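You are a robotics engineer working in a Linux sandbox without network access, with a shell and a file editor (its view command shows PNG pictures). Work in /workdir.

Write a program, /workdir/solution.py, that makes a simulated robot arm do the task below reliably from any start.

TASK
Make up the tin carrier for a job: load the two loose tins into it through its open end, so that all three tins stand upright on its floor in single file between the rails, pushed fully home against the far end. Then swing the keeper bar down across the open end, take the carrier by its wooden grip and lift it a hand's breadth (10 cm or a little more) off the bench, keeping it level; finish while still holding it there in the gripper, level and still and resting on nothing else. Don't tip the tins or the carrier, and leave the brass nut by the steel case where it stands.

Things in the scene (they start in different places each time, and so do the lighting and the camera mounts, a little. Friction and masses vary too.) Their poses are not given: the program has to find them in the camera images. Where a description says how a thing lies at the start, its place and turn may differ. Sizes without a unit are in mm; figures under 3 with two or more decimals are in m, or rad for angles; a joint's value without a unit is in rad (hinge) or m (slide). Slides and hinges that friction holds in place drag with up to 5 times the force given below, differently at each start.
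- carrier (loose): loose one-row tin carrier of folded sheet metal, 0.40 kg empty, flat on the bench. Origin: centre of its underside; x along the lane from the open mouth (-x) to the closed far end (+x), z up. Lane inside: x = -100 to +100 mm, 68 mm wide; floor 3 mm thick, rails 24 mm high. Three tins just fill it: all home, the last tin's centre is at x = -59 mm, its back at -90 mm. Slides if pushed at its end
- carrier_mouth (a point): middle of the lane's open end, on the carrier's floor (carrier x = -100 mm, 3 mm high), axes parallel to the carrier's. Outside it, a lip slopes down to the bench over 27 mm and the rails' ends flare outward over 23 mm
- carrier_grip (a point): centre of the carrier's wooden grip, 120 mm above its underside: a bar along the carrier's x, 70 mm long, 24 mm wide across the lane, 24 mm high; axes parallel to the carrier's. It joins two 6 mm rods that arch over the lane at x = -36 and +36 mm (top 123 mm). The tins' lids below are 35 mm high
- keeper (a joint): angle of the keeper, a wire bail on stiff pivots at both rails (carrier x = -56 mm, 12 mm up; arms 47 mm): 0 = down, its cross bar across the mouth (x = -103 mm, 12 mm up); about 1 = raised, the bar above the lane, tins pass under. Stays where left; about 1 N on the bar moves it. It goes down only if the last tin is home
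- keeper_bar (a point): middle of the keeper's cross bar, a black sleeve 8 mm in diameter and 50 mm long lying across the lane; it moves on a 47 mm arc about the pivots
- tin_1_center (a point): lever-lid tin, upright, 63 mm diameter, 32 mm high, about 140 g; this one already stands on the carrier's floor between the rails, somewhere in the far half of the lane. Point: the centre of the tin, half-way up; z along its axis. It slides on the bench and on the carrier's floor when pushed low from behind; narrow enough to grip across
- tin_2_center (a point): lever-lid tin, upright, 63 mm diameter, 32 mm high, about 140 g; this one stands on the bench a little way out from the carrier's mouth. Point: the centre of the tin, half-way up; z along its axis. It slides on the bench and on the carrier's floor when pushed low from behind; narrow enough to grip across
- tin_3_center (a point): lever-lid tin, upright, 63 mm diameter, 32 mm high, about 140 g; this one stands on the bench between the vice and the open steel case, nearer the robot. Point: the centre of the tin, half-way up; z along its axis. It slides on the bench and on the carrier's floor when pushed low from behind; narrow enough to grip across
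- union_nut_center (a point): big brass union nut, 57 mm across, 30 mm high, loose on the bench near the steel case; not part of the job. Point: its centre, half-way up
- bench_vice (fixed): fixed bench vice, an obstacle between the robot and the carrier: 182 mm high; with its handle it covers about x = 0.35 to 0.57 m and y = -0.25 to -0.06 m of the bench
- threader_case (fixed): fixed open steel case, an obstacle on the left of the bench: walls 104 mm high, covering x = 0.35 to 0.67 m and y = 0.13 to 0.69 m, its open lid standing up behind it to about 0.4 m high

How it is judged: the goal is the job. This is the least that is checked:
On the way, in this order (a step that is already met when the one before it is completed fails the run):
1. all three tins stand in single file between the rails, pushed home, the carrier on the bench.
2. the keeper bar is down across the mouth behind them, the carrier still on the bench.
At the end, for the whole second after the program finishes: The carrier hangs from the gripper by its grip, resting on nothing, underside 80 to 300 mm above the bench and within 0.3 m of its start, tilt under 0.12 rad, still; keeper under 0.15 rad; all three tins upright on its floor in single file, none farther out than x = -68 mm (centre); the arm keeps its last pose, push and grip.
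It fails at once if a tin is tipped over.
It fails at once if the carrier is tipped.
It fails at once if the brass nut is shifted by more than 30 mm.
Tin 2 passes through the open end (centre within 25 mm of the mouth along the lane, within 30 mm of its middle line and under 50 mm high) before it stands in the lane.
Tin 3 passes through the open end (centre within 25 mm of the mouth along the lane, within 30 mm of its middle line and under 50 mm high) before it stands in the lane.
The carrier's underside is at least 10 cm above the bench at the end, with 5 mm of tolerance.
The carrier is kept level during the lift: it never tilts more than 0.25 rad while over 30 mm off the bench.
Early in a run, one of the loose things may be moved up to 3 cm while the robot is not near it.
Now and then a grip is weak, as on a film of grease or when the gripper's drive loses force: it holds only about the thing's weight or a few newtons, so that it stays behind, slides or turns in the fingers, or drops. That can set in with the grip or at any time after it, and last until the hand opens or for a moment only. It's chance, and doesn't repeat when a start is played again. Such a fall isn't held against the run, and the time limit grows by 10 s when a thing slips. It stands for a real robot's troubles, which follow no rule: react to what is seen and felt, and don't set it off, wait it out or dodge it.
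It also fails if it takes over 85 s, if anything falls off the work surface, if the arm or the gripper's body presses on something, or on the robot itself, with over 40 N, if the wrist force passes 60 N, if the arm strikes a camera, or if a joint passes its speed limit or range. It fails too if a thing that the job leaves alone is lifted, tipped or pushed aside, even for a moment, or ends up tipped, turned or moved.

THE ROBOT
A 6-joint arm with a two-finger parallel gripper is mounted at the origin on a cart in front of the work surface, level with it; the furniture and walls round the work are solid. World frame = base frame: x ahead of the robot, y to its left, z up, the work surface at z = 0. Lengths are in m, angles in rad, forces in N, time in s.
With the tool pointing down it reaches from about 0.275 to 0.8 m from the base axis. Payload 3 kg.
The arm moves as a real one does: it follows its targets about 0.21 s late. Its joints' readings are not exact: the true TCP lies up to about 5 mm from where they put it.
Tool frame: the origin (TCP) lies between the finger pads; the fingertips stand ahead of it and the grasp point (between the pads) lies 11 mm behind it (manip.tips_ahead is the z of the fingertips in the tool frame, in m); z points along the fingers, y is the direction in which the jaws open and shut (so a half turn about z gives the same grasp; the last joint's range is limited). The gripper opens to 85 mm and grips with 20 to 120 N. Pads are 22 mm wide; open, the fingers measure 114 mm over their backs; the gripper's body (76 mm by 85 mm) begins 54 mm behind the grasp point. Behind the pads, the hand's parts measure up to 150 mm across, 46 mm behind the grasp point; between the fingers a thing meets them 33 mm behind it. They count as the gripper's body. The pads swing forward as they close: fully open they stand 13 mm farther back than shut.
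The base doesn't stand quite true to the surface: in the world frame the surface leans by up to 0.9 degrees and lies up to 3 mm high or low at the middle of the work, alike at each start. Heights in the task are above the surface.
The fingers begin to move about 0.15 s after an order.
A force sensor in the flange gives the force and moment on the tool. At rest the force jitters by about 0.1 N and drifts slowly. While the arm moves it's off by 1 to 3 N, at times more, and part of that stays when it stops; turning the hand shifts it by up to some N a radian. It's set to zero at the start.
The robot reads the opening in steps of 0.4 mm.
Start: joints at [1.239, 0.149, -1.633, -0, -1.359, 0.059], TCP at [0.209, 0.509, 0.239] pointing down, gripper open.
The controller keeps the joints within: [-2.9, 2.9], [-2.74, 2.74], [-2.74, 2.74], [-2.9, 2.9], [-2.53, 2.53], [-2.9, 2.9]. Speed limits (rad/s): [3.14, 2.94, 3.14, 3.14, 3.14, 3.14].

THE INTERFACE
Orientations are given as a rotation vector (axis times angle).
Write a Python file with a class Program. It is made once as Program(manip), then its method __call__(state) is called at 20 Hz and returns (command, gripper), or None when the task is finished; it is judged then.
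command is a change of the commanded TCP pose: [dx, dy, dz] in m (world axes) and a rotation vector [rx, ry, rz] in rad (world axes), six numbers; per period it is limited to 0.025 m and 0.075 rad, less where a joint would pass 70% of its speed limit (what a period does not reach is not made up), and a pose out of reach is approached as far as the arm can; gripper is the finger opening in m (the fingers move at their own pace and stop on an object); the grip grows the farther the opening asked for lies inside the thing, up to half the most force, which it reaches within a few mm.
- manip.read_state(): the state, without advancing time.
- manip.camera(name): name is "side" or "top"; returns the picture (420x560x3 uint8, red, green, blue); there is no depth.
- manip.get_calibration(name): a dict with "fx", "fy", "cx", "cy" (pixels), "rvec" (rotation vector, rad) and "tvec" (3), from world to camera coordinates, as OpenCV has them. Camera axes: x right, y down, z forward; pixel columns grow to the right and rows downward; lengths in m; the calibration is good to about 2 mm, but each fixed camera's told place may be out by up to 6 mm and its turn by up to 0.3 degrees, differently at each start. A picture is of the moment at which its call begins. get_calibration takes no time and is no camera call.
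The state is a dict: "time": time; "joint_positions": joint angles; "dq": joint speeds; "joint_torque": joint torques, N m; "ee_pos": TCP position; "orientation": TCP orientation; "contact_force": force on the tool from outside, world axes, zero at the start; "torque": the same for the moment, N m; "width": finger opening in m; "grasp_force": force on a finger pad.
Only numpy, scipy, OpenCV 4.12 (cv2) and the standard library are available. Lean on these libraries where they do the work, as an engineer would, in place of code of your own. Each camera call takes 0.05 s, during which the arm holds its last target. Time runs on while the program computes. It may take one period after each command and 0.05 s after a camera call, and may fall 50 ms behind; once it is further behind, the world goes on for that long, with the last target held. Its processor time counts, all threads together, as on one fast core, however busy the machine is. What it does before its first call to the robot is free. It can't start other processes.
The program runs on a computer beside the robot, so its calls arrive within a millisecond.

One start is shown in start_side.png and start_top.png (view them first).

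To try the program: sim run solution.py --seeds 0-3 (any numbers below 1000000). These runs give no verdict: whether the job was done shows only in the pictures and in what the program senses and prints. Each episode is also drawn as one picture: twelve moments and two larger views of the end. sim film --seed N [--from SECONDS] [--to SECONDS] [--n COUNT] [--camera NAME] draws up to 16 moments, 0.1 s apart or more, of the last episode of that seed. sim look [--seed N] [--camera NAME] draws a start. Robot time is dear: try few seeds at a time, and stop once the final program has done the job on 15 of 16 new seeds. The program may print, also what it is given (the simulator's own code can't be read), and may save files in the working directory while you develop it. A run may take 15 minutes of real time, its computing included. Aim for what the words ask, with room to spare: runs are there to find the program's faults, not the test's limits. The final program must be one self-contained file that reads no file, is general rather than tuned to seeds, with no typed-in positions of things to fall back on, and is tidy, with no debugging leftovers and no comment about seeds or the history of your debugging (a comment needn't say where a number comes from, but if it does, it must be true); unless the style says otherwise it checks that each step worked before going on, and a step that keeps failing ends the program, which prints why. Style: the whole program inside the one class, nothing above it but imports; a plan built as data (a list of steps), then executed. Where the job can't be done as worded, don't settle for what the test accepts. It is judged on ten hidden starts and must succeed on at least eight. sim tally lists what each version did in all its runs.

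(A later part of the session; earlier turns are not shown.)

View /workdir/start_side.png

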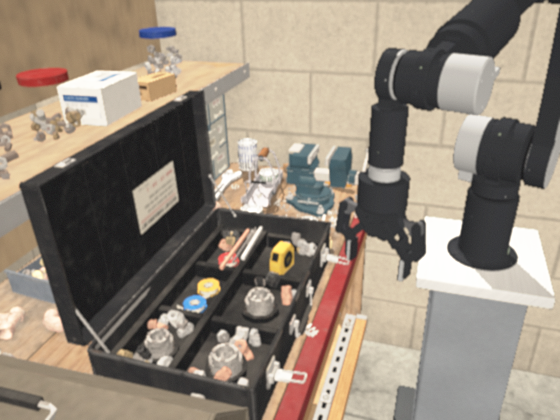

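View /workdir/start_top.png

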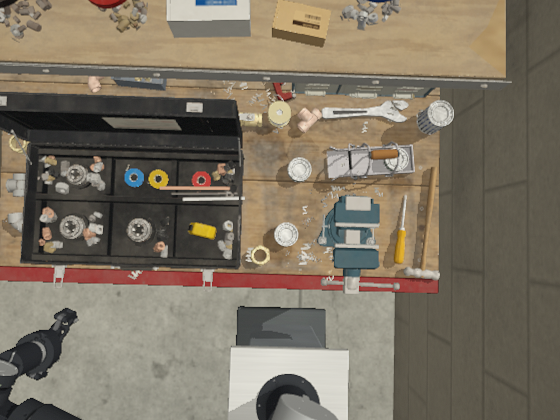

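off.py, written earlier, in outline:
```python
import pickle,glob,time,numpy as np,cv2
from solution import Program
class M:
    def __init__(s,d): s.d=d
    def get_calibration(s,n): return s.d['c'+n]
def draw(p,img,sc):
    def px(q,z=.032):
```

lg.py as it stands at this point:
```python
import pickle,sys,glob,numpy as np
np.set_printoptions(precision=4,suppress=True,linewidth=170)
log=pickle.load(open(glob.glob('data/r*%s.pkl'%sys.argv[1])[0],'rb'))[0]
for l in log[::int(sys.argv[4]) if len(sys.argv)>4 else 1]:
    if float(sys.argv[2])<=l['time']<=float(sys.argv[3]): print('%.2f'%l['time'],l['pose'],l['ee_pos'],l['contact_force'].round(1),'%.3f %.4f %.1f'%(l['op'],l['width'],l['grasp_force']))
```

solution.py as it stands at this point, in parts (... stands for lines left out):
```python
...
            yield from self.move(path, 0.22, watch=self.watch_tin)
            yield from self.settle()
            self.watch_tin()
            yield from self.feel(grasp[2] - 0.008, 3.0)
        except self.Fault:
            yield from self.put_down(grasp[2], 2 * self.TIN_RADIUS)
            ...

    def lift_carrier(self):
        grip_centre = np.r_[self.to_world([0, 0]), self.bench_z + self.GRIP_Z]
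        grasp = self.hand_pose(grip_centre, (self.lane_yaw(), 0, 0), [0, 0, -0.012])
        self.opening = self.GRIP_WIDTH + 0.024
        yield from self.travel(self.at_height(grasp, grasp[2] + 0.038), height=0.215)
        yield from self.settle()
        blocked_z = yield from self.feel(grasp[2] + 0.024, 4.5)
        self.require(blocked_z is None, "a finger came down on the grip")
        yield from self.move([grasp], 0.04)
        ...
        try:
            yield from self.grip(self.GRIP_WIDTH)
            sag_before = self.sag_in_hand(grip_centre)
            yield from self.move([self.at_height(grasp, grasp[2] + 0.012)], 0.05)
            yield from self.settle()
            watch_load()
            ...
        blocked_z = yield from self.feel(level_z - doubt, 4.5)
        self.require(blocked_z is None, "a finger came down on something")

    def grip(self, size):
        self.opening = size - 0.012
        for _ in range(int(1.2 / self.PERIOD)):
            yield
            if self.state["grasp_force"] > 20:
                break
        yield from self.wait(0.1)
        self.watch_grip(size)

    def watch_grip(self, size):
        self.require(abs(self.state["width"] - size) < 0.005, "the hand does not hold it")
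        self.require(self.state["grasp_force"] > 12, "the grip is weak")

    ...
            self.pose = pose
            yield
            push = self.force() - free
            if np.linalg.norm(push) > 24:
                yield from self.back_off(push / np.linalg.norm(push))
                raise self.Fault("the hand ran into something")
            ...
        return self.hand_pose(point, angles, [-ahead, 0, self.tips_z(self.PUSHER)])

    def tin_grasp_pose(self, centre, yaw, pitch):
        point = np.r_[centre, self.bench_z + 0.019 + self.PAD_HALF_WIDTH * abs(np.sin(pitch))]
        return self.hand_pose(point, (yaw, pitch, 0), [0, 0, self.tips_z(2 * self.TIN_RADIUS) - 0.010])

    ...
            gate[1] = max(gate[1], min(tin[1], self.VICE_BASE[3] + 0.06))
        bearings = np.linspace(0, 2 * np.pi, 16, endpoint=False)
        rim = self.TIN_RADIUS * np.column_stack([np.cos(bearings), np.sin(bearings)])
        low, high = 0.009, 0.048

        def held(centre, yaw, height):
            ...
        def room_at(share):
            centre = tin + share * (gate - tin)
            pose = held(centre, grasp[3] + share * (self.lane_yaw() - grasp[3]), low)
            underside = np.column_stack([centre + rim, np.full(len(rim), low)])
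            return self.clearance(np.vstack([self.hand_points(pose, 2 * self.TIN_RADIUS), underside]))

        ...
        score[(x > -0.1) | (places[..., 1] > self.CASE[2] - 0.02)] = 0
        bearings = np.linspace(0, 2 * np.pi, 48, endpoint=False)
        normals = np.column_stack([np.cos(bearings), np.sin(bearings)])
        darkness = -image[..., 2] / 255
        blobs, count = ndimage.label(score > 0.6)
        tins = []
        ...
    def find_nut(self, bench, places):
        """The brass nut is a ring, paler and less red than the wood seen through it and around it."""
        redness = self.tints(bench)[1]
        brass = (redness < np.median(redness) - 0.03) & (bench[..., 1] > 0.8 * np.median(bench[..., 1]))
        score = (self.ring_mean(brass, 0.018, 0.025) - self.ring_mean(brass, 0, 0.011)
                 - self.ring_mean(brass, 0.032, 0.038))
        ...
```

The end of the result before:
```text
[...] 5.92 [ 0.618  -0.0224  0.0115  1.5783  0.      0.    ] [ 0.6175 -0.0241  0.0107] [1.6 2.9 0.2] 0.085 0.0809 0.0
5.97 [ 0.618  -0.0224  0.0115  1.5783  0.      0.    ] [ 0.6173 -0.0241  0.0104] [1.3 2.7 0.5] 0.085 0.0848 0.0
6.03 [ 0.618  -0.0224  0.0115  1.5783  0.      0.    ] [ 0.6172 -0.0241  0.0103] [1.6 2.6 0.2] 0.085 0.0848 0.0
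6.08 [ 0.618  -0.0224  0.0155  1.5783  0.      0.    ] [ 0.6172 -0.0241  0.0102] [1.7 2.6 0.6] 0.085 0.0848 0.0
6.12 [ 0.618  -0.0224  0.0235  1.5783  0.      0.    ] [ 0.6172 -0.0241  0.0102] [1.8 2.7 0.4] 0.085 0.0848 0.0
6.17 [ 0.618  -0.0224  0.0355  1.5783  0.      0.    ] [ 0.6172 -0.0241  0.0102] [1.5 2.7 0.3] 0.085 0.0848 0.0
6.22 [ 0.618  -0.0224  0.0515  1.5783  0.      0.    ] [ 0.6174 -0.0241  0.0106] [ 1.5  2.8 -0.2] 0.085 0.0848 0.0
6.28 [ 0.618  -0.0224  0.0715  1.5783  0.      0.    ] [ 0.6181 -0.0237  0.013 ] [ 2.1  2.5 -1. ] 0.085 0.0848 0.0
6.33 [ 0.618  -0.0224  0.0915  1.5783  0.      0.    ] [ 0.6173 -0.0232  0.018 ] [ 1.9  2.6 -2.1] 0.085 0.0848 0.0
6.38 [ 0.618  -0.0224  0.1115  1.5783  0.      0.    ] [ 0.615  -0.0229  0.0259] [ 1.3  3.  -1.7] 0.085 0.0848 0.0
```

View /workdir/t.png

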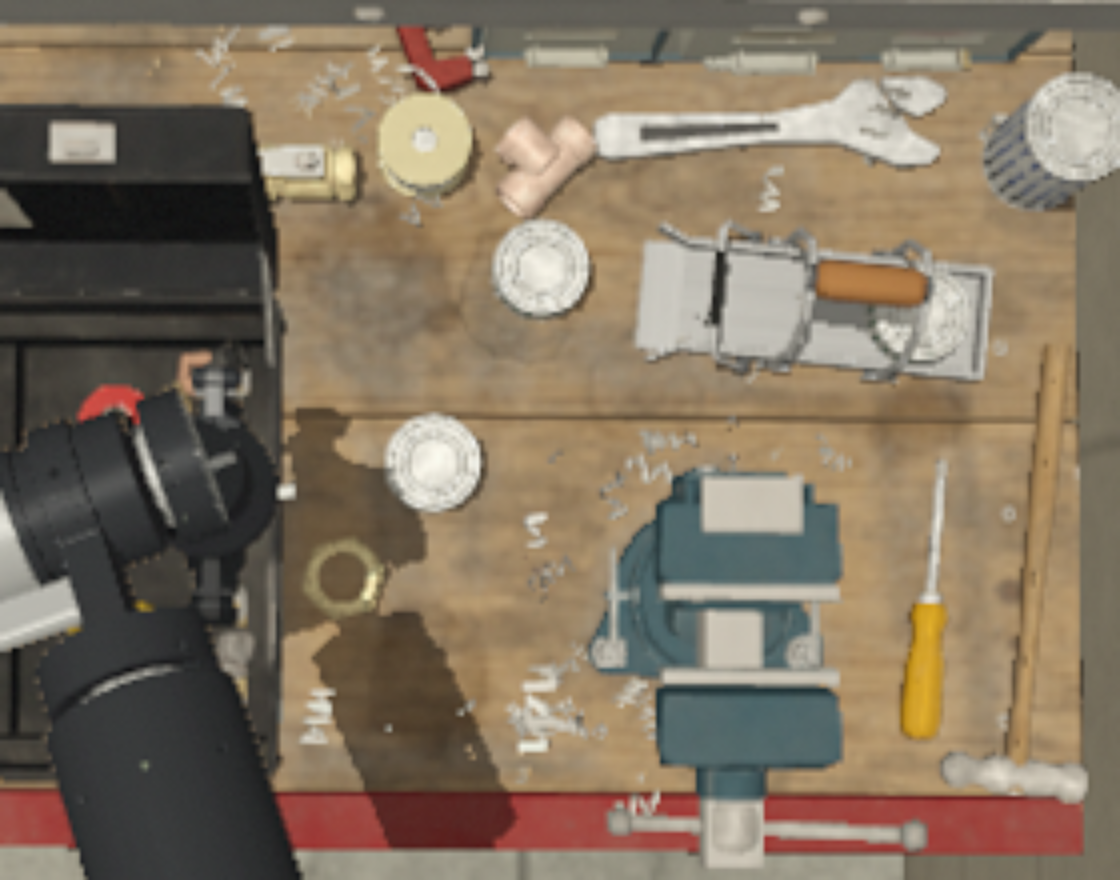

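```bash
cd /workdir; python3 - <<'E'
s=open('solution.py').read()
def rep(a,b):
    global s
    assert s.count(a)==1,(a,s.count(a)); s=s.replace(a,b)
a=s.index("    def grip(self, size)");b=s.index("    def watch_grip")
s=s[:a]+'''    def grip(self, size):
        """Squeeze gently while rising: the pads swing forward and would press the thing onto the bench."""
        for opening in np.r_[np.full(3, size + 0.004), np.linspace(size + 0.003, size - 0.008, 8)]:
            self.opening = opening
            self.pose = self.at_height(self.pose, self.pose[2] + 0.0006)
            yield
        self.opening = size - 0.012
        yield from self.wait(0.2)
        self.watch_grip(size)

'''+s[b:]
rep("if np.linalg.norm(push) > 24:","if np.linalg.norm(push) > 24 and np.linalg.norm(self.force()) > np.linalg.norm(free):")
rep("self.bench_z + 0.019 + self.PAD","self.bench_z + 0.016 + self.PAD")
rep("low, high = 0.009, 0.048","low, high = 0.013, 0.051")
rep("np.full(len(rim), low)","np.full(len(rim), low - 0.004)")
rep("self.feel(grasp[2] - 0.008, 3.0)","self.feel(grasp[2] - 0.005, 3.0)")
rep("[0, 0, -0.012])","[0, 0, -0.015])")
rep("grasp[2] + 0.038","grasp[2] + 0.041")
rep("grasp[2] + 0.024, 4.5","grasp[2] + 0.027, 4.5")
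rep("grasp[2] + 0.012)], 0.05","grasp[2] + 0.018)], 0.05")
rep("(bench[..., 1] > 0.8 * np.median(bench[..., 1]))","(bench[..., 1] > 0.4 * np.median(bench[..., 1]))")
rep("darkness = -image[..., 2] / 255","darkness = -np.log(image[..., 2] + 40) / 2")
open('solution.py','w').write(s)
E
cat > o4.py <<'E'
from off import *
for f in sorted(glob.glob('data/r*.pkl')):
    log,looks,cal,_=pickle.load(open(f,'rb'));p=Program(M({'ctop':cal['top'],'cside':cal['side']}))
    for l in looks[:2]:
        sc=p.read_scene(l[1]);print(sc.nut,p.nutscore.max(),np.where(np.linalg.norm(p.map_places()-sc.nut,axis=-1)>.03,p.nutscore,0).max(),sc.tins)
E
python3 o4.py;python3 off.py | grep -v '^  ' | cut -c1-150; python3 mk.py hack side; sim run dbg.py --seeds 0-1
```

```text
[0.412 0.084] 0.75535715 0.20754787 [array([ 0.6172, -0.0223]), array([0.4994, 0.0551])]
[0.412 0.084] 0.75238097 0.19842908 [array([ 0.6182, -0.0241]), array([0.5224, 0.0451])]
0.58 0.95 0.98 1.00 [ 0.6557 -0.2032  4.7573] [array([ 0.6292, -0.0122]), array([ 0.5153, -0.0096])] [0.458 0.08 ] nut 0.8625001 0.23452382 -0.101 0.4
0.59 0.97 1.00 0.98 [ 0.6631 -0.2158  4.8421] [array([ 0.6172, -0.0223]), array([0.4994, 0.0551])] [0.412 0.084] nut 0.75952387 0.19426242 -0.055 0.35
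0.59 0.97 1.00 1.00 [ 0.6652 -0.2036  4.6334] [array([0.6787, 0.0047]), array([0.5167, 0.0586])] [0.416 0.016] nut 0.6489077 0.2585481 -0.043000000000
0.63 0.94 1.00 1.00 [ 0.6779 -0.2293  4.6147] [array([ 0.7025, -0.0321]), array([0.5713, 0.0403])] [0.496 0.1  ] nut 0.58750004 0.2188574 0.056 0.4404
0.59 0.86 1.00 1.00 [ 0.6457 -0.156   4.6816] [array([0.6596, 0.0593]), array([0.4322, 0.0563])] [0.512 0.088] nut 0.96250004 0.2635248 -0.094 0.57313
0.62 0.97 1.00 1.00 [ 0.6436 -0.2123  4.6275] [array([ 0.6532, -0.0269]), array([0.537 , 0.0332])] [0.45 0.08] nut 0.9208334 0.28214288 0.045 0.482407
0.57 0.97 1.00 1.00 [ 0.6668 -0.2178  4.7076] [array([ 0.6496, -0.0237]), array([0.4632, 0.0747])] [ 0.436 -0.008] nut 0.79523814 0.2125 -0.0590000000
0.59 0.94 0.98 1.00 [ 0.6795 -0.199   4.6726] [array([ 0.6791, -0.0099]), array([0.531 , 0.0047])] [0.522 0.102] nut 0.8958334 0.28909552 -inf 0.34588
seed 0: ran (4.45 s)
  peaks (forces smoothed over 0.04 s; joint_speed as a share of its limit): {'wrist_N': 1.33, 'joint_speed': 0.35}
  printed:
    id 1799218687740597378
    [  1.6 s] survey the bench: the brass nut is not seen
    [  2.1 s] survey the bench: the brass nut is not seen
    [  2.6 s] survey the bench: the brass nut is not seen
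    [  3.1 s] survey the bench: the brass nut is not seen
    [  3.1 s] giving up: 'survey the bench' failed 4 times
seed 1: ran (47.3 s)
  peaks (forces smoothed over 0.04 s; joint_speed as a share of its limit): {'wrist_N': 23.13, 'joint_speed': 0.37}
  printed:
    id 1799218687544235229
       look 1.6 [ 0.6631 -0.2158  4.8419] [array([-0.1978, -0.0205]), array([-0.2897, -0.1273])] nut [0.412 0.084] last -0.0550 keeper 1.12
    [  1.6 s] survey the bench: done
       grasp [ 0.6172 -0.0223  0.0085  1.1767  0.      0.    ] 0.013
       feel 7.6 3.0 0.0067
       look 9.4 [ 0.6631 -0.216   4.8419] [array([-0.1624,  0.0003]), array([-0.2771, -0.1058])] nut [0.412 0.084] last -0.1080 keeper 1.12
       shift [-0.0003 -0.    ] [-0.0003 -0.    ] bench 0.0000
    [  9.4 s] line up the first loose tin: done
       feel 13.7 3.0 0.0103
       look 17.9 [ 0.6628 -0.2158  4.8418] [array([-0.2768, -0.1059])] nut [0.412 0.084] last -0.0700 keeper 1.12
       shift [ 0.     -0.0002] [-0.0003 -0.0002] bench -0.0017
    [ 17.9 s] push the first loose tin in: done
       grasp [0.5221 0.0448 0.0068 1.7002 0.     0.    ] 0.013
       feel 23.7 3.0 0.0065
       look 25.5 [ 0.6629 -0.2164  4.842 ] [array([-0.1614, -0.0001])] nut [0.412 0.082] last -0.0700 keeper 1.12
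       shift [0.0001 0.    ] [-0.0001 -0.0002] bench -0.0017
    [ 25.5 s] line up the last tin: done
       look 32.4 [ 0.6629 -0.216   4.8422] [] nut [0.412 0.082] last -0.0580 keeper 1.12
       shift [ 0.0007 -0.0053] [ 0.0006 -0.0056] bench -0.0017
    [ 32.4 s] push the tins home: done
       feel 37.1 11.0 0.0042
       look 38.6 [ 0.6637 -0.2213  4.8408] [] nut [0.414 0.078] last -0.0580 keeper 0.09
    [ 38.6 s] close the keeper: done
       sag -0.0116 [8.3239 4.1485 8.2099] [ 0.1638 -1.2335  0.2299] 0.02346 58.35503876209259
       sag -0.0088 [ 2.2161  2.7415 -8.5066] [-0.0895  0.0159 -0.0283] 0.02346 59.236852526664734
    [ 45.9 s] lift the carrier: done
seed 0 drawn, picture: /workdir/pics/film_13_0.png
seed 1 drawn, picture: /workdir/pics/film_13_1.png
2 run
Traceback (most recent call last):
  File "/workdir/o4.py", line 5, in <module>
    sc=p.read_scene(l[1]);print(sc.nut,p.nutscore.max(),np.where(np.linalg.norm(p.map_places()-sc.nut,axis=-1)>.03,p.nutscore,0).max(),sc.tins)
  File "/workdir/solution.py", line 588, in read_scene
    return SimpleNamespace(carrier=carrier, tins=tins, nut=self.find_nut(bench, places),
                                                           ~~~~~~~~~~~~~^^^^^^^^^^^^^^^
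  File "/workdir/solution.py", line 669, in find_nut
    self.require(score.max() > 0.4, "the brass nut is not seen")
    ~~~~~~~~~~~~^^^^^^^^^^^^^^^^^^^^^^^^^^^^^^^^^^^^^^^^^^^^^^^^
  File "/workdir/solution.py", line 131, in require
    raise self.Fault(complaint)
solution.Program.Fault: the brass nut is not seen
```

View /workdir/pics/film_13_1.png

```bash
cd /workdir; python3 lg.py 235229 13.5 16.6 3; echo; python3 lg.py 235229 27.5 31 2; echo; python3 lg.py 235229 33.5 37.6 2;echo;  python3 lg.py 235229 41 46 3
cat > o5.py <<'E'
from off import *
log,looks,cal,_=pickle.load(open('data/r1799218687740597378.pkl','rb'));p=Program(M({'ctop':cal['top'],'cside':cal['side']}))
b=p.sample(looks[0][1].astype('f4'),p.map_places(),.032);w,r,g=p.tints(b);print(np.median(r))
T=[b[...,::-1]]+[np.repeat(x[...,None],3,2) for x in(w*600+20,r*1500+20,g*1500+20)]
a=cv2.resize(np.hstack([t[50:150,200:290] for t in T]).clip(0,255).astype('u1'),None,fx=4,fy=4)
log,looks,cal,sides=pickle.load(open('data/r1799218687544235229.pkl','rb'));p=Program(M({'ctop':cal['top'],'cside':cal['side']}))
T=[]
for l in looks[2:]:
    sc=p.read_scene(l[1]);im=l[1].astype('f4');print(sc.last_tin_x)
    grid = 0.001 * np.stack(np.mgrid[-250:110, -50:50], axis=-1);pl=p.turn_2d(grid,sc.carrier[2])+sc.carrier[:2]
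    T.append(cv2.resize(p.sample(im,pl,.035)[...,::-1].transpose(1,0,2).clip(0,255).astype('u1'),None,fx=2,fy=2))
S=[cv2.resize(cv2.getRectSubPix(s,(90,90),tuple(p.project(e,'side')))[...,::-1],None,fx=8,fy=8) for s,e in sides]
cv2.imwrite('t.png',np.vstack([a,np.hstack(T[:2]),np.hstack(T[2:4]),np.hstack(S)]))
E
python3 o5.py
```

View /workdir/t.png

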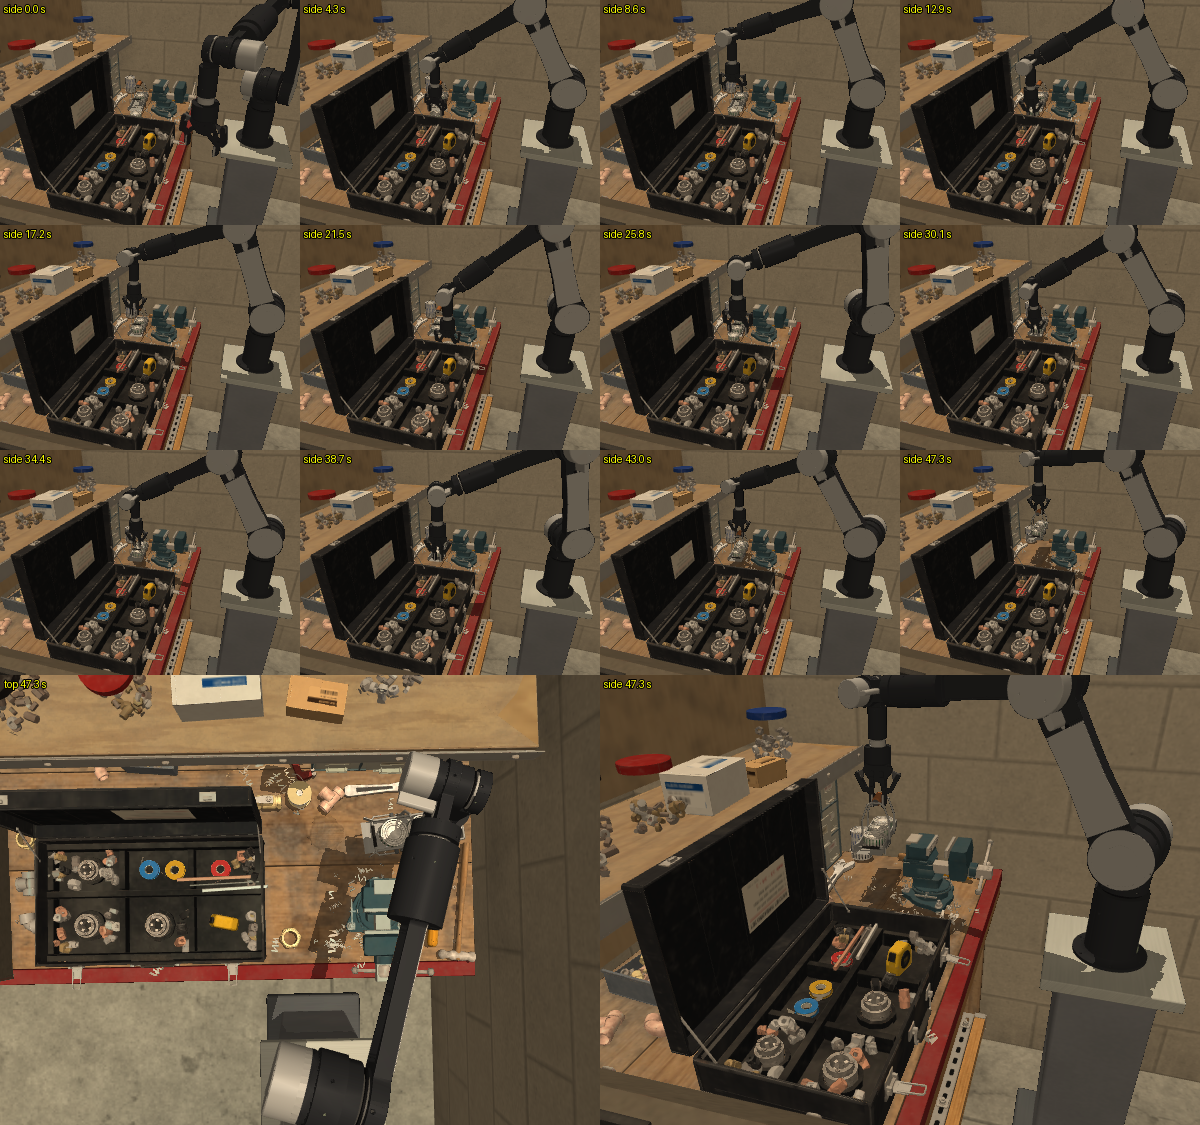

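```text
13.60 [0.6346 0.0014 0.0025 1.7004 0.     0.02  ] [0.6347 0.0016 0.0068] [2.6 3.1 0.7] 0.020 0.0199 0.0
13.75 [0.6347 0.0016 0.0098 1.7004 0.     0.02  ] [0.6347 0.0016 0.0062] [-1.2  4.  23.5] 0.020 0.0199 11.4
13.90 [ 0.635  -0.0012  0.0161  1.7004  0.      0.0167] [0.6347 0.0016 0.0062] [-1.2  4.2 23.4] 0.020 0.0199 11.4
14.05 [ 0.6362 -0.01    0.016   1.7004  0.      0.0056] [0.6341 0.0012 0.0064] [5.1 4.7 4. ] 0.020 0.0199 1.4
14.20 [ 0.6374 -0.0189  0.0159  1.7004  0.      0.    ] [ 0.6306 -0.0042  0.0083] [2.7 3.9 0.4] 0.020 0.0199 0.0
14.35 [ 0.6385 -0.0278  0.0159  1.7004  0.      0.    ] [ 0.6361 -0.0123  0.0157] [2.3 3.4 0.5] 0.020 0.0199 0.0
14.50 [ 0.6396 -0.0368  0.0159  1.7004  0.      0.    ] [ 0.6387 -0.0211  0.0185] [ 1.8  5.4 -0.4] 0.020 0.0199 0.5
14.65 [ 0.6407 -0.0457  0.0159  1.7004  0.      0.    ] [ 0.6395 -0.0293  0.0177] [1.9 8.3 5. ] 0.020 0.0199 2.6
14.80 [ 0.6418 -0.0546  0.0159  1.7004  0.      0.    ] [ 0.6404 -0.0383  0.0169] [2.4 8.4 4.6] 0.020 0.0199 2.6
14.95 [ 0.643  -0.0636  0.0159  1.7004  0.      0.    ] [ 0.6413 -0.0474  0.0166] [1.2 8.8 4.7] 0.020 0.0199 2.9
15.10 [ 0.6441 -0.0725  0.0159  1.7004  0.      0.    ] [ 0.6422 -0.0567  0.0163] [1.5 6.3 4.4] 0.020 0.0199 2.1
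15.25 [ 0.6453 -0.0814  0.0159  1.7004  0.      0.    ] [ 0.6434 -0.0661  0.0164] [2.1 7.3 2.3] 0.020 0.0199 1.9
15.40 [ 0.6465 -0.0903  0.0159  1.7004  0.      0.    ] [ 0.6446 -0.075   0.0164] [2.3 7.9 3.7] 0.020 0.0199 2.2
15.55 [ 0.647  -0.0942  0.0159  1.7004  0.      0.    ] [ 0.6458 -0.084   0.0164] [ 1.9  3.7 -0.1] 0.020 0.0199 0.1
15.70 [ 0.6474 -0.0972  0.0159  1.7004  0.      0.    ] [ 0.6465 -0.0912  0.0162] [1.7 5.1 1.2] 0.020 0.0199 1.1
15.85 [ 0.6479 -0.1016  0.0159  1.7004  0.      0.    ] [ 0.6469 -0.0947  0.0163] [1.7 5.6 0.9] 0.020 0.0199 0.9
16.00 [ 0.6485 -0.1056  0.0159  1.7004  0.      0.    ] [ 0.6475 -0.0985  0.0163] [2.  4.3 0.5] 0.020 0.0199 0.6
16.15 [ 0.6485 -0.1061  0.0159  1.7004  0.      0.    ] [ 0.6481 -0.1027  0.0164] [2.2 4.3 0. ] 0.020 0.0199 0.6
16.30 [ 0.6474 -0.0973  0.0174  1.7004  0.      0.    ] [ 0.6484 -0.1051  0.0164] [2.1 4.9 0.1] 0.020 0.0199 0.5
16.45 [ 0.647  -0.0942  0.0219  1.7004  0.      0.    ] [ 0.6484 -0.1051  0.0164] [2.5 4.5 0. ] 0.020 0.0199 0.3
16.60 [ 0.647  -0.0942  0.0579  1.7004  0.      0.    ] [ 0.6485 -0.1015  0.0173] [ 2.4  3.4 -0.8] 0.020 0.0199 0.0

27.50 [ 0.6356 -0.0069  0.0359  1.7004  0.      0.    ] [ 0.6358 -0.0066  0.0403] [2.2 3.1 0.3] 0.020 0.0199 0.0
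27.60 [ 0.6356 -0.0069  0.0344  1.7004  0.      0.    ] [ 0.6357 -0.0066  0.0388] [2.6 3.3 0.5] 0.020 0.0199 0.0
27.70 [ 0.6356 -0.0069  0.0329  1.7004  0.      0.    ] [ 0.6357 -0.0066  0.0373] [2.8 3.2 0.7] 0.020 0.0199 0.0
27.80 [ 0.6356 -0.0069  0.0279  1.7004  0.      0.    ] [ 0.6357 -0.0066  0.0358] [2.3 3.4 0.8] 0.020 0.0199 0.0
27.90 [ 0.6356 -0.0069  0.0219  1.7004  0.      0.    ] [ 0.6358 -0.0066  0.034 ] [2.7 3.5 0.3] 0.020 0.0199 0.0
28.00 [ 0.6357 -0.0079  0.0169  1.7004  0.      0.    ] [ 0.6359 -0.0066  0.0305] [2.7 3.  1. ] 0.020 0.0199 0.0
28.10 [ 0.6364 -0.0128  0.0159  1.7004  0.      0.    ] [ 0.6358 -0.0066  0.0253] [3.3 3.7 0.7] 0.020 0.0199 0.0
28.20 [ 0.6372 -0.0188  0.0159  1.7004  0.0049  0.    ] [ 0.6356 -0.0075  0.0203] [ 2.8  4.2 -0.2] 0.020 0.0199 0.0
28.30 [ 0.638  -0.0247  0.0158  1.7004  0.0147  0.    ] [ 0.6354 -0.0107  0.0172] [ 3.   3.6 -0.2] 0.020 0.0199 0.0
28.40 [ 0.6387 -0.0307  0.0157  1.7004  0.0245  0.    ] [ 0.6354 -0.0158  0.0158] [ 2.9  3.1 -0.1] 0.020 0.0199 0.0
28.50 [ 0.6395 -0.0366  0.0156  1.7004  0.0343  0.    ] [ 0.6359 -0.0215  0.0153] [3.4 6.5 2.9] 0.020 0.0199 1.4
28.60 [ 0.6403 -0.0426  0.0154  1.7004  0.0441  0.    ] [ 0.6364 -0.0267  0.015 ] [2.9 7.2 3.4] 0.020 0.0199 2.0
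28.70 [ 0.6411 -0.0485  0.0153  1.7004  0.054   0.    ] [ 0.6369 -0.0327  0.0146] [2.5 7.4 2.4] 0.020 0.0199 1.8
28.80 [ 0.6419 -0.0545  0.0152  1.7004  0.0638  0.    ] [ 0.638  -0.039   0.0146] [2.8 6.  0.9] 0.020 0.0199 0.8
28.90 [ 0.6427 -0.0604  0.0151  1.7004  0.0735  0.    ] [ 0.6394 -0.0453  0.0148] [ 2.3  6.3 -0. ] 0.020 0.0199 1.1
29.00 [ 0.6435 -0.0664  0.015   1.7004  0.0828  0.    ] [ 0.6407 -0.0511  0.015 ] [2.8 6.8 0.8] 0.020 0.0199 1.0
29.10 [ 0.6442 -0.0723  0.0149  1.7004  0.0919  0.    ] [ 0.6419 -0.0571  0.0153] [ 2.5  6.7 -0.7] 0.020 0.0199 1.0
29.20 [ 0.645  -0.0783  0.0148  1.7004  0.1009  0.    ] [ 0.6429 -0.063   0.0154] [1.8 6.5 0.3] 0.020 0.0199 1.1
29.30 [ 0.6458 -0.0842  0.0147  1.7004  0.11    0.    ] [ 0.6438 -0.0689  0.0154] [1.1 7.  0.7] 0.020 0.0199 1.3
29.40 [ 0.6466 -0.0902  0.0146  1.7004  0.1191  0.    ] [ 0.6447 -0.0747  0.0154] [1.6 8.3 1. ] 0.020 0.0199 1.5
29.50 [ 0.6473 -0.0961  0.0145  1.7004  0.1282  0.    ] [ 0.6456 -0.0806  0.0154] [1.8 9.  2.6] 0.020 0.0199 1.9
29.60 [ 0.6481 -0.1021  0.0144  1.7004  0.1373  0.    ] [ 0.6466 -0.086   0.0155] [ 1.8 12.3  5.9] 0.020 0.0199 3.6
29.70 [ 0.6489 -0.1078  0.0143  1.7004  0.1461  0.    ] [ 0.6476 -0.0915  0.0157] [ 1.4 12.8  6.7] 0.020 0.0199 4.2
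29.80 [ 0.6492 -0.1104  0.0142  1.7004  0.15    0.    ] [ 0.6486 -0.0973  0.0158] [ 0.6 13.8  8.3] 0.020 0.0199 4.9
29.90 [ 0.6494 -0.1119  0.0142  1.7004  0.15    0.    ] [ 0.6494 -0.1027  0.0158] [ 1.7 12.7  6.9] 0.020 0.0199 4.3
30.00 [ 0.6498 -0.1149  0.0142  1.7004  0.15    0.    ] [ 0.6499 -0.1066  0.0157] [ 1.5 14.   8.6] 0.020 0.0199 4.9
30.10 [ 0.6502 -0.1178  0.0142  1.7004  0.15    0.    ] [ 0.6502 -0.1092  0.0157] [ 0.6 13.8  8.6] 0.020 0.0199 4.8
30.20 [ 0.6506 -0.1208  0.0142  1.7004  0.15    0.    ] [ 0.6506 -0.112   0.0157] [ 1.3 12.9  6.8] 0.020 0.0199 4.2
30.30 [ 0.6507 -0.1223  0.0142  1.7004  0.15    0.    ] [ 0.651  -0.115   0.0157] [ 1.4 13.3  7.9] 0.020 0.0199 4.4
30.40 [ 0.6507 -0.1223  0.0142  1.7004  0.15    0.    ] [ 0.6514 -0.1178  0.0157] [ 1.9 13.6  7.7] 0.020 0.0199 4.4
30.50 [ 0.6507 -0.1223  0.0142  1.7004  0.15    0.    ] [ 0.6517 -0.1198  0.0157] [ 2.1 13.6  8.1] 0.020 0.0199 4.5
30.60 [ 0.6505 -0.1207  0.0145  1.7004  0.15    0.    ] [ 0.6518 -0.1207  0.0157] [ 1.9 13.6  8.1] 0.020 0.0199 4.5
30.70 [ 0.6496 -0.1134  0.0157  1.7004  0.15    0.    ] [ 0.6519 -0.121   0.0157] [ 1.6 13.4  7.7] 0.020 0.0199 4.4
30.80 [ 0.6492 -0.1104  0.0162  1.7004  0.15    0.    ] [ 0.6519 -0.121   0.0157] [ 1.6 13.3  7.9] 0.020 0.0199 4.4
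30.90 [ 0.6492 -0.1104  0.0282  1.7004  0.15    0.    ] [ 0.6519 -0.1207  0.0156] [2.3 7.8 2.8] 0.020 0.0199 1.7
31.00 [ 0.6492 -0.1104  0.0562  1.7004  0.15    0.    ] [ 0.6524 -0.1194  0.016 ] [ 2.6  3.8 -0.2] 0.020 0.0199 0.0

33.55 [ 0.6546 -0.1521  0.0954  1.7006  0.15    0.    ] [ 0.6409 -0.1104  0.16  ] [1.2 4.7 1.3] 0.020 0.0199 0.0
33.65 [ 0.6546 -0.1521  0.0766  1.7006  0.15    0.    ] [ 0.649  -0.1308  0.1414] [3.2 4.2 2.1] 0.020 0.0199 0.0
33.75 [ 0.6546 -0.1521  0.0731  1.7006  0.15    0.    ] [ 0.6548 -0.1407  0.118 ] [2.8 4.  0.6] 0.020 0.0199 0.0
33.85 [ 0.6546 -0.1521  0.0731  1.7006  0.15    0.    ] [ 0.6567 -0.1447  0.0975] [3.2 4.2 0.4] 0.020 0.0199 0.0
33.95 [ 0.6546 -0.1521  0.0731  1.7006  0.15    0.    ] [ 0.656  -0.147   0.0848] [ 2.5  3.5 -0.1] 0.020 0.0199 0.0
34.05 [ 0.6546 -0.1521  0.0731  1.7006  0.15    0.    ] [ 0.6557 -0.1489  0.0793] [2.4 4.  0.7] 0.020 0.0199 0.0
34.15 [ 0.6546 -0.1521  0.0731  1.7006  0.15    0.    ] [ 0.6556 -0.1501  0.077 ] [2.5 4.6 0.8] 0.020 0.0199 0.0
34.25 [ 0.6546 -0.1521  0.0731  1.7006  0.15    0.    ] [ 0.6554 -0.1509  0.0757] [2.3 4.2 1.4] 0.020 0.0199 0.0
34.35 [ 0.6546 -0.1521  0.0714  1.7006  0.15    0.    ] [ 0.6551 -0.1514  0.0748] [2.5 3.7 1.2] 0.020 0.0199 0.0
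34.45 [ 0.6544 -0.1508  0.0686  1.7006  0.15    0.    ] [ 0.655  -0.1516  0.0742] [2.3 4.2 1.4] 0.020 0.0199 0.0
34.55 [ 0.654  -0.1479  0.0669  1.7006  0.15    0.    ] [ 0.6549 -0.1517  0.0728] [2.4 4.5 1.6] 0.020 0.0199 0.0
34.65 [ 0.6536 -0.1449  0.0652  1.7006  0.15    0.    ] [ 0.6544 -0.1517  0.0705] [2.6 4.1 1.7] 0.020 0.0199 0.0
34.75 [ 0.6532 -0.1418  0.0635  1.7006  0.15    0.    ] [ 0.6535 -0.1516  0.0683] [2.3 3.6 0.5] 0.020 0.0199 0.0
34.85 [ 0.6528 -0.1388  0.0618  1.7006  0.15    0.    ] [ 0.6528 -0.1506  0.0666] [2.6 3.5 0.7] 0.020 0.0199 0.0
34.95 [ 0.6525 -0.1358  0.06    1.7006  0.15    0.    ] [ 0.6527 -0.147   0.065 ] [2.3 2.6 2. ] 0.020 0.0199 0.4
35.05 [ 0.6521 -0.1329  0.0581  1.7006  0.15    0.    ] [ 0.6527 -0.1425  0.0634] [2.5 3.1 1.5] 0.020 0.0199 0.4
35.15 [ 0.6517 -0.1301  0.056   1.7006  0.15    0.    ] [ 0.6526 -0.1383  0.0618] [2.4 2.9 1.9] 0.020 0.0199 0.4
35.25 [ 0.6514 -0.1275  0.0538  1.7006  0.15    0.    ] [ 0.6525 -0.1347  0.0601] [2.2 2.9 1.7] 0.020 0.0199 0.4
35.35 [ 0.651  -0.1249  0.0514  1.7006  0.15    0.    ] [ 0.652  -0.1315  0.0577] [2.2 3.3 1.5] 0.020 0.0199 0.5
35.45 [ 0.6507 -0.1226  0.0488  1.7006  0.15    0.    ] [ 0.6516 -0.1287  0.0552] [1.9 3.6 2.1] 0.020 0.0199 0.3
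35.55 [ 0.6504 -0.1204  0.0461  1.7006  0.15    0.    ] [ 0.6513 -0.1261  0.053 ] [2.4 3.5 1.4] 0.020 0.0199 0.3
35.65 [ 0.6502 -0.1184  0.0433  1.7006  0.15    0.    ] [ 0.651  -0.1236  0.0506] [2.4 3.2 1.7] 0.020 0.0199 0.3
35.75 [ 0.65   -0.1168  0.0402  1.7006  0.15    0.    ] [ 0.6507 -0.1213  0.048 ] [2.4 3.3 2. ] 0.020 0.0199 0.3
35.85 [ 0.6498 -0.1155  0.0369  1.7006  0.15    0.    ] [ 0.6505 -0.1193  0.0452] [2.5 4.3 1.6] 0.020 0.0199 0.3
35.95 [ 0.6497 -0.1144  0.0336  1.7006  0.15    0.    ] [ 0.6502 -0.1175  0.0423] [2.  3.6 2.7] 0.020 0.0199 0.3
36.05 [ 0.6496 -0.1136  0.0302  1.7006  0.15    0.    ] [ 0.65   -0.116   0.0391] [2.  4.2 2.2] 0.020 0.0199 0.5
36.15 [ 0.6495 -0.1131  0.0273  1.7006  0.15    0.    ] [ 0.6498 -0.1147  0.0358] [1.4 5.  1.7] 0.020 0.0199 0.7
36.25 [ 0.6495 -0.113   0.0267  1.7006  0.15    0.    ] [ 0.6497 -0.1137  0.0325] [1.2 5.6 2.1] 0.020 0.0199 0.7
36.35 [ 0.6495 -0.113   0.0267  1.7006  0.15    0.    ] [ 0.6496 -0.1131  0.0296] [2.3 4.9 2. ] 0.020 0.0199 0.6
36.45 [ 0.6495 -0.113   0.0252  1.7006  0.15    0.    ] [ 0.6496 -0.1129  0.028 ] [2.1 4.9 2.3] 0.020 0.0199 0.6
36.55 [ 0.6495 -0.113   0.0237  1.7006  0.15    0.    ] [ 0.6496 -0.1128  0.0274] [2.  5.  1.5] 0.020 0.0199 0.5
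36.65 [ 0.6495 -0.113   0.0222  1.7006  0.15    0.    ] [ 0.6497 -0.1128  0.0264] [2.  5.  1.8] 0.020 0.0199 0.5
36.75 [ 0.6495 -0.113   0.0207  1.7006  0.15    0.    ] [ 0.6497 -0.1128  0.025 ] [2.3 4.8 2.2] 0.020 0.0199 0.5
36.85 [ 0.6495 -0.113   0.0192  1.7006  0.15    0.    ] [ 0.6497 -0.1128  0.0235] [2.2 4.8 1.7] 0.020 0.0199 0.5
36.95 [ 0.6495 -0.113   0.0177  1.7006  0.15    0.    ] [ 0.6496 -0.1128  0.022 ] [2.2 4.6 3.2] 0.020 0.0199 1.0
37.05 [ 0.6497 -0.1129  0.0218  1.7006  0.15    0.    ] [ 0.6497 -0.1129  0.0213] [-0.4  8.2 17.3] 0.020 0.0199 8.2
37.15 [ 0.6497 -0.1129  0.0338  1.7006  0.15    0.    ] [ 0.6498 -0.1129  0.021 ] [-2.  10.1 22.8] 0.020 0.0199 11.1
37.25 [ 0.6497 -0.1129  0.0618  1.7006  0.15    0.    ] [ 0.6498 -0.1129  0.021 ] [-2.1 10.2 22.9] 0.020 0.0199 11.2
37.35 [ 0.6497 -0.1129  0.1018  1.7006  0.15    0.    ] [ 0.6481 -0.1132  0.0241] [ 3.2  4.6 -0.8] 0.020 0.0199 0.0
37.45 [ 0.6484 -0.1098  0.1384  1.6992  0.1484  0.    ] [ 0.6435 -0.1141  0.0406] [ 2.6  4.2 -0.5] 0.020 0.0199 0.0
37.55 [ 0.6411 -0.0926  0.1597  1.6913  0.1392  0.    ] [ 0.6447 -0.115   0.0724] [ 2.9  4.3 -0.8] 0.020 0.0199 0.0

41.10 [ 0.6637 -0.2213  0.139   1.6992  0.      0.    ] [ 0.664  -0.2208  0.1434] [2.6 3.6 0.9] 0.048 0.0481 0.0
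41.25 [ 0.6637 -0.2213  0.1368  1.6992  0.      0.    ] [ 0.6639 -0.2209  0.1411] [2.7 3.6 0.9] 0.048 0.0481 0.0
41.40 [ 0.6637 -0.2213  0.1345  1.6992  0.      0.    ] [ 0.6639 -0.2209  0.1388] [1.8 3.4 1.1] 0.048 0.0481 0.0
41.55 [ 0.6637 -0.2213  0.1323  1.6992  0.      0.    ] [ 0.6639 -0.2209  0.1366] [2.1 3.7 1.2] 0.048 0.0481 0.0
41.70 [ 0.6637 -0.2213  0.1303  1.6992  0.      0.    ] [ 0.6639 -0.2209  0.1343] [1.9 3.5 0.8] 0.048 0.0481 0.0
41.85 [ 0.6637 -0.2213  0.1263  1.6992  0.      0.    ] [ 0.6639 -0.2209  0.1321] [2.2 3.  0.6] 0.048 0.0481 0.0
42.00 [ 0.6637 -0.2213  0.1203  1.6992  0.      0.    ] [ 0.6639 -0.2209  0.1296] [2.7 3.9 1.2] 0.048 0.0481 0.0
42.15 [ 0.6637 -0.2213  0.1143  1.6992  0.      0.    ] [ 0.6639 -0.2209  0.1246] [2.4 3.4 1.2] 0.048 0.0481 0.0
42.30 [ 0.6637 -0.2213  0.1083  1.6992  0.      0.    ] [ 0.6638 -0.2209  0.1187] [3.  3.2 1. ] 0.048 0.0481 0.0
42.45 [ 0.6637 -0.2213  0.1036  1.6992  0.      0.    ] [ 0.6638 -0.2209  0.1128] [2.6 3.3 0.8] 0.048 0.0481 0.0
42.60 [ 0.6637 -0.2213  0.1033  1.6992  0.      0.    ] [ 0.6638 -0.2209  0.1073] [2.2 3.5 0.5] 0.048 0.0481 0.0
42.75 [ 0.6637 -0.2213  0.1045  1.6992  0.      0.    ] [ 0.6637 -0.2208  0.1045] [2.2 3.1 0.1] 0.028 0.0481 0.0
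42.90 [ 0.6637 -0.2213  0.1063  1.6992  0.      0.    ] [ 0.6638 -0.2209  0.1042] [ 2.   2.8 -0.2] 0.025 0.0422 0.0
43.05 [ 0.6637 -0.2213  0.1081  1.6992  0.      0.    ] [ 0.6639 -0.2209  0.1043] [4.7 3.  2.1] 0.021 0.0270 1.6
43.20 [ 0.6637 -0.2213  0.1099  1.6992  0.      0.    ] [ 0.664  -0.2208  0.1044] [7.5 4.5 7.7] 0.016 0.0235 52.5
43.35 [ 0.6637 -0.2213  0.1099  1.6992  0.      0.    ] [ 0.664  -0.2208  0.1044] [7.6 4.5 8.6] 0.012 0.0235 58.2
43.60 [ 0.6637 -0.2213  0.1124  1.6992  0.      0.    ] [ 0.6639 -0.2208  0.1045] [9.5 3.2 8.6] 0.012 0.0235 58.4
43.75 [ 0.6637 -0.2213  0.1195  1.6992  0.      0.    ] [ 0.6638 -0.2208  0.1045] [10.6  0.9  4.9] 0.012 0.0235 58.4
43.90 [ 0.6637 -0.2213  0.1213  1.6992  0.      0.    ] [ 0.6593 -0.2196  0.1053] [ 1.7  3.  -8.9] 0.012 0.0235 59.1
44.05 [ 0.6637 -0.2213  0.1213  1.6992  0.      0.    ] [ 0.6616 -0.2202  0.1144] [ 2.5  3.6 -7.4] 0.012 0.0235 59.3
44.20 [ 0.6637 -0.2213  0.1225  1.6992  0.      0.    ] [ 0.6634 -0.2207  0.1199] [ 2.6  3.5 -8. ] 0.012 0.0235 59.3
44.35 [ 0.6637 -0.2213  0.1333  1.6992  0.      0.    ] [ 0.6634 -0.2207  0.121 ] [ 2.3  3.3 -9. ] 0.012 0.0235 59.2
44.50 [ 0.6637 -0.2213  0.1513  1.6992  0.      0.    ] [ 0.6633 -0.2207  0.1265] [ 2.7  4.1 -9.7] 0.012 0.0235 59.2
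44.65 [ 0.6637 -0.2213  0.1693  1.6992  0.      0.    ] [ 0.6637 -0.2211  0.1406] [ 2.5  3.4 -8.7] 0.012 0.0235 59.2
44.80 [ 0.6637 -0.2213  0.1873  1.6992  0.      0.    ] [ 0.6641 -0.2213  0.1583] [ 3.2  3.1 -8.1] 0.012 0.0235 59.2
44.95 [ 0.6637 -0.2213  0.2053  1.6992  0.      0.    ] [ 0.664  -0.2213  0.1759] [ 3.   2.7 -8.5] 0.012 0.0235 59.2
45.10 [ 0.6637 -0.2213  0.2233  1.6992  0.      0.    ] [ 0.664  -0.2213  0.1936] [ 1.6  3.4 -8.5] 0.012 0.0235 59.2
45.25 [ 0.6637 -0.2213  0.2359  1.6992  0.      0.    ] [ 0.664  -0.2213  0.2115] [ 2.3  3.4 -7.7] 0.012 0.0235 59.2
45.40 [ 0.6637 -0.2213  0.2383  1.6992  0.      0.    ] [ 0.6641 -0.2213  0.2276] [ 2.7  3.2 -7.4] 0.012 0.0235 59.3
45.55 [ 0.6637 -0.2213  0.2383  1.6992  0.      0.    ] [ 0.6641 -0.2213  0.236 ] [ 2.7  2.9 -7.6] 0.012 0.0235 59.3
45.70 [ 0.6637 -0.2213  0.2383  1.6992  0.      0.    ] [ 0.6637 -0.2212  0.2377] [ 2.1  2.8 -8.6] 0.012 0.0235 59.2
45.85 [ 0.6637 -0.2213  0.2383  1.6992  0.      0.    ] [ 0.6636 -0.2212  0.2382] [ 2.2  2.9 -8.4] 0.012 0.0235 59.2
0.05359841
-0.075
-0.075
-0.058
-0.059000000000000004
```

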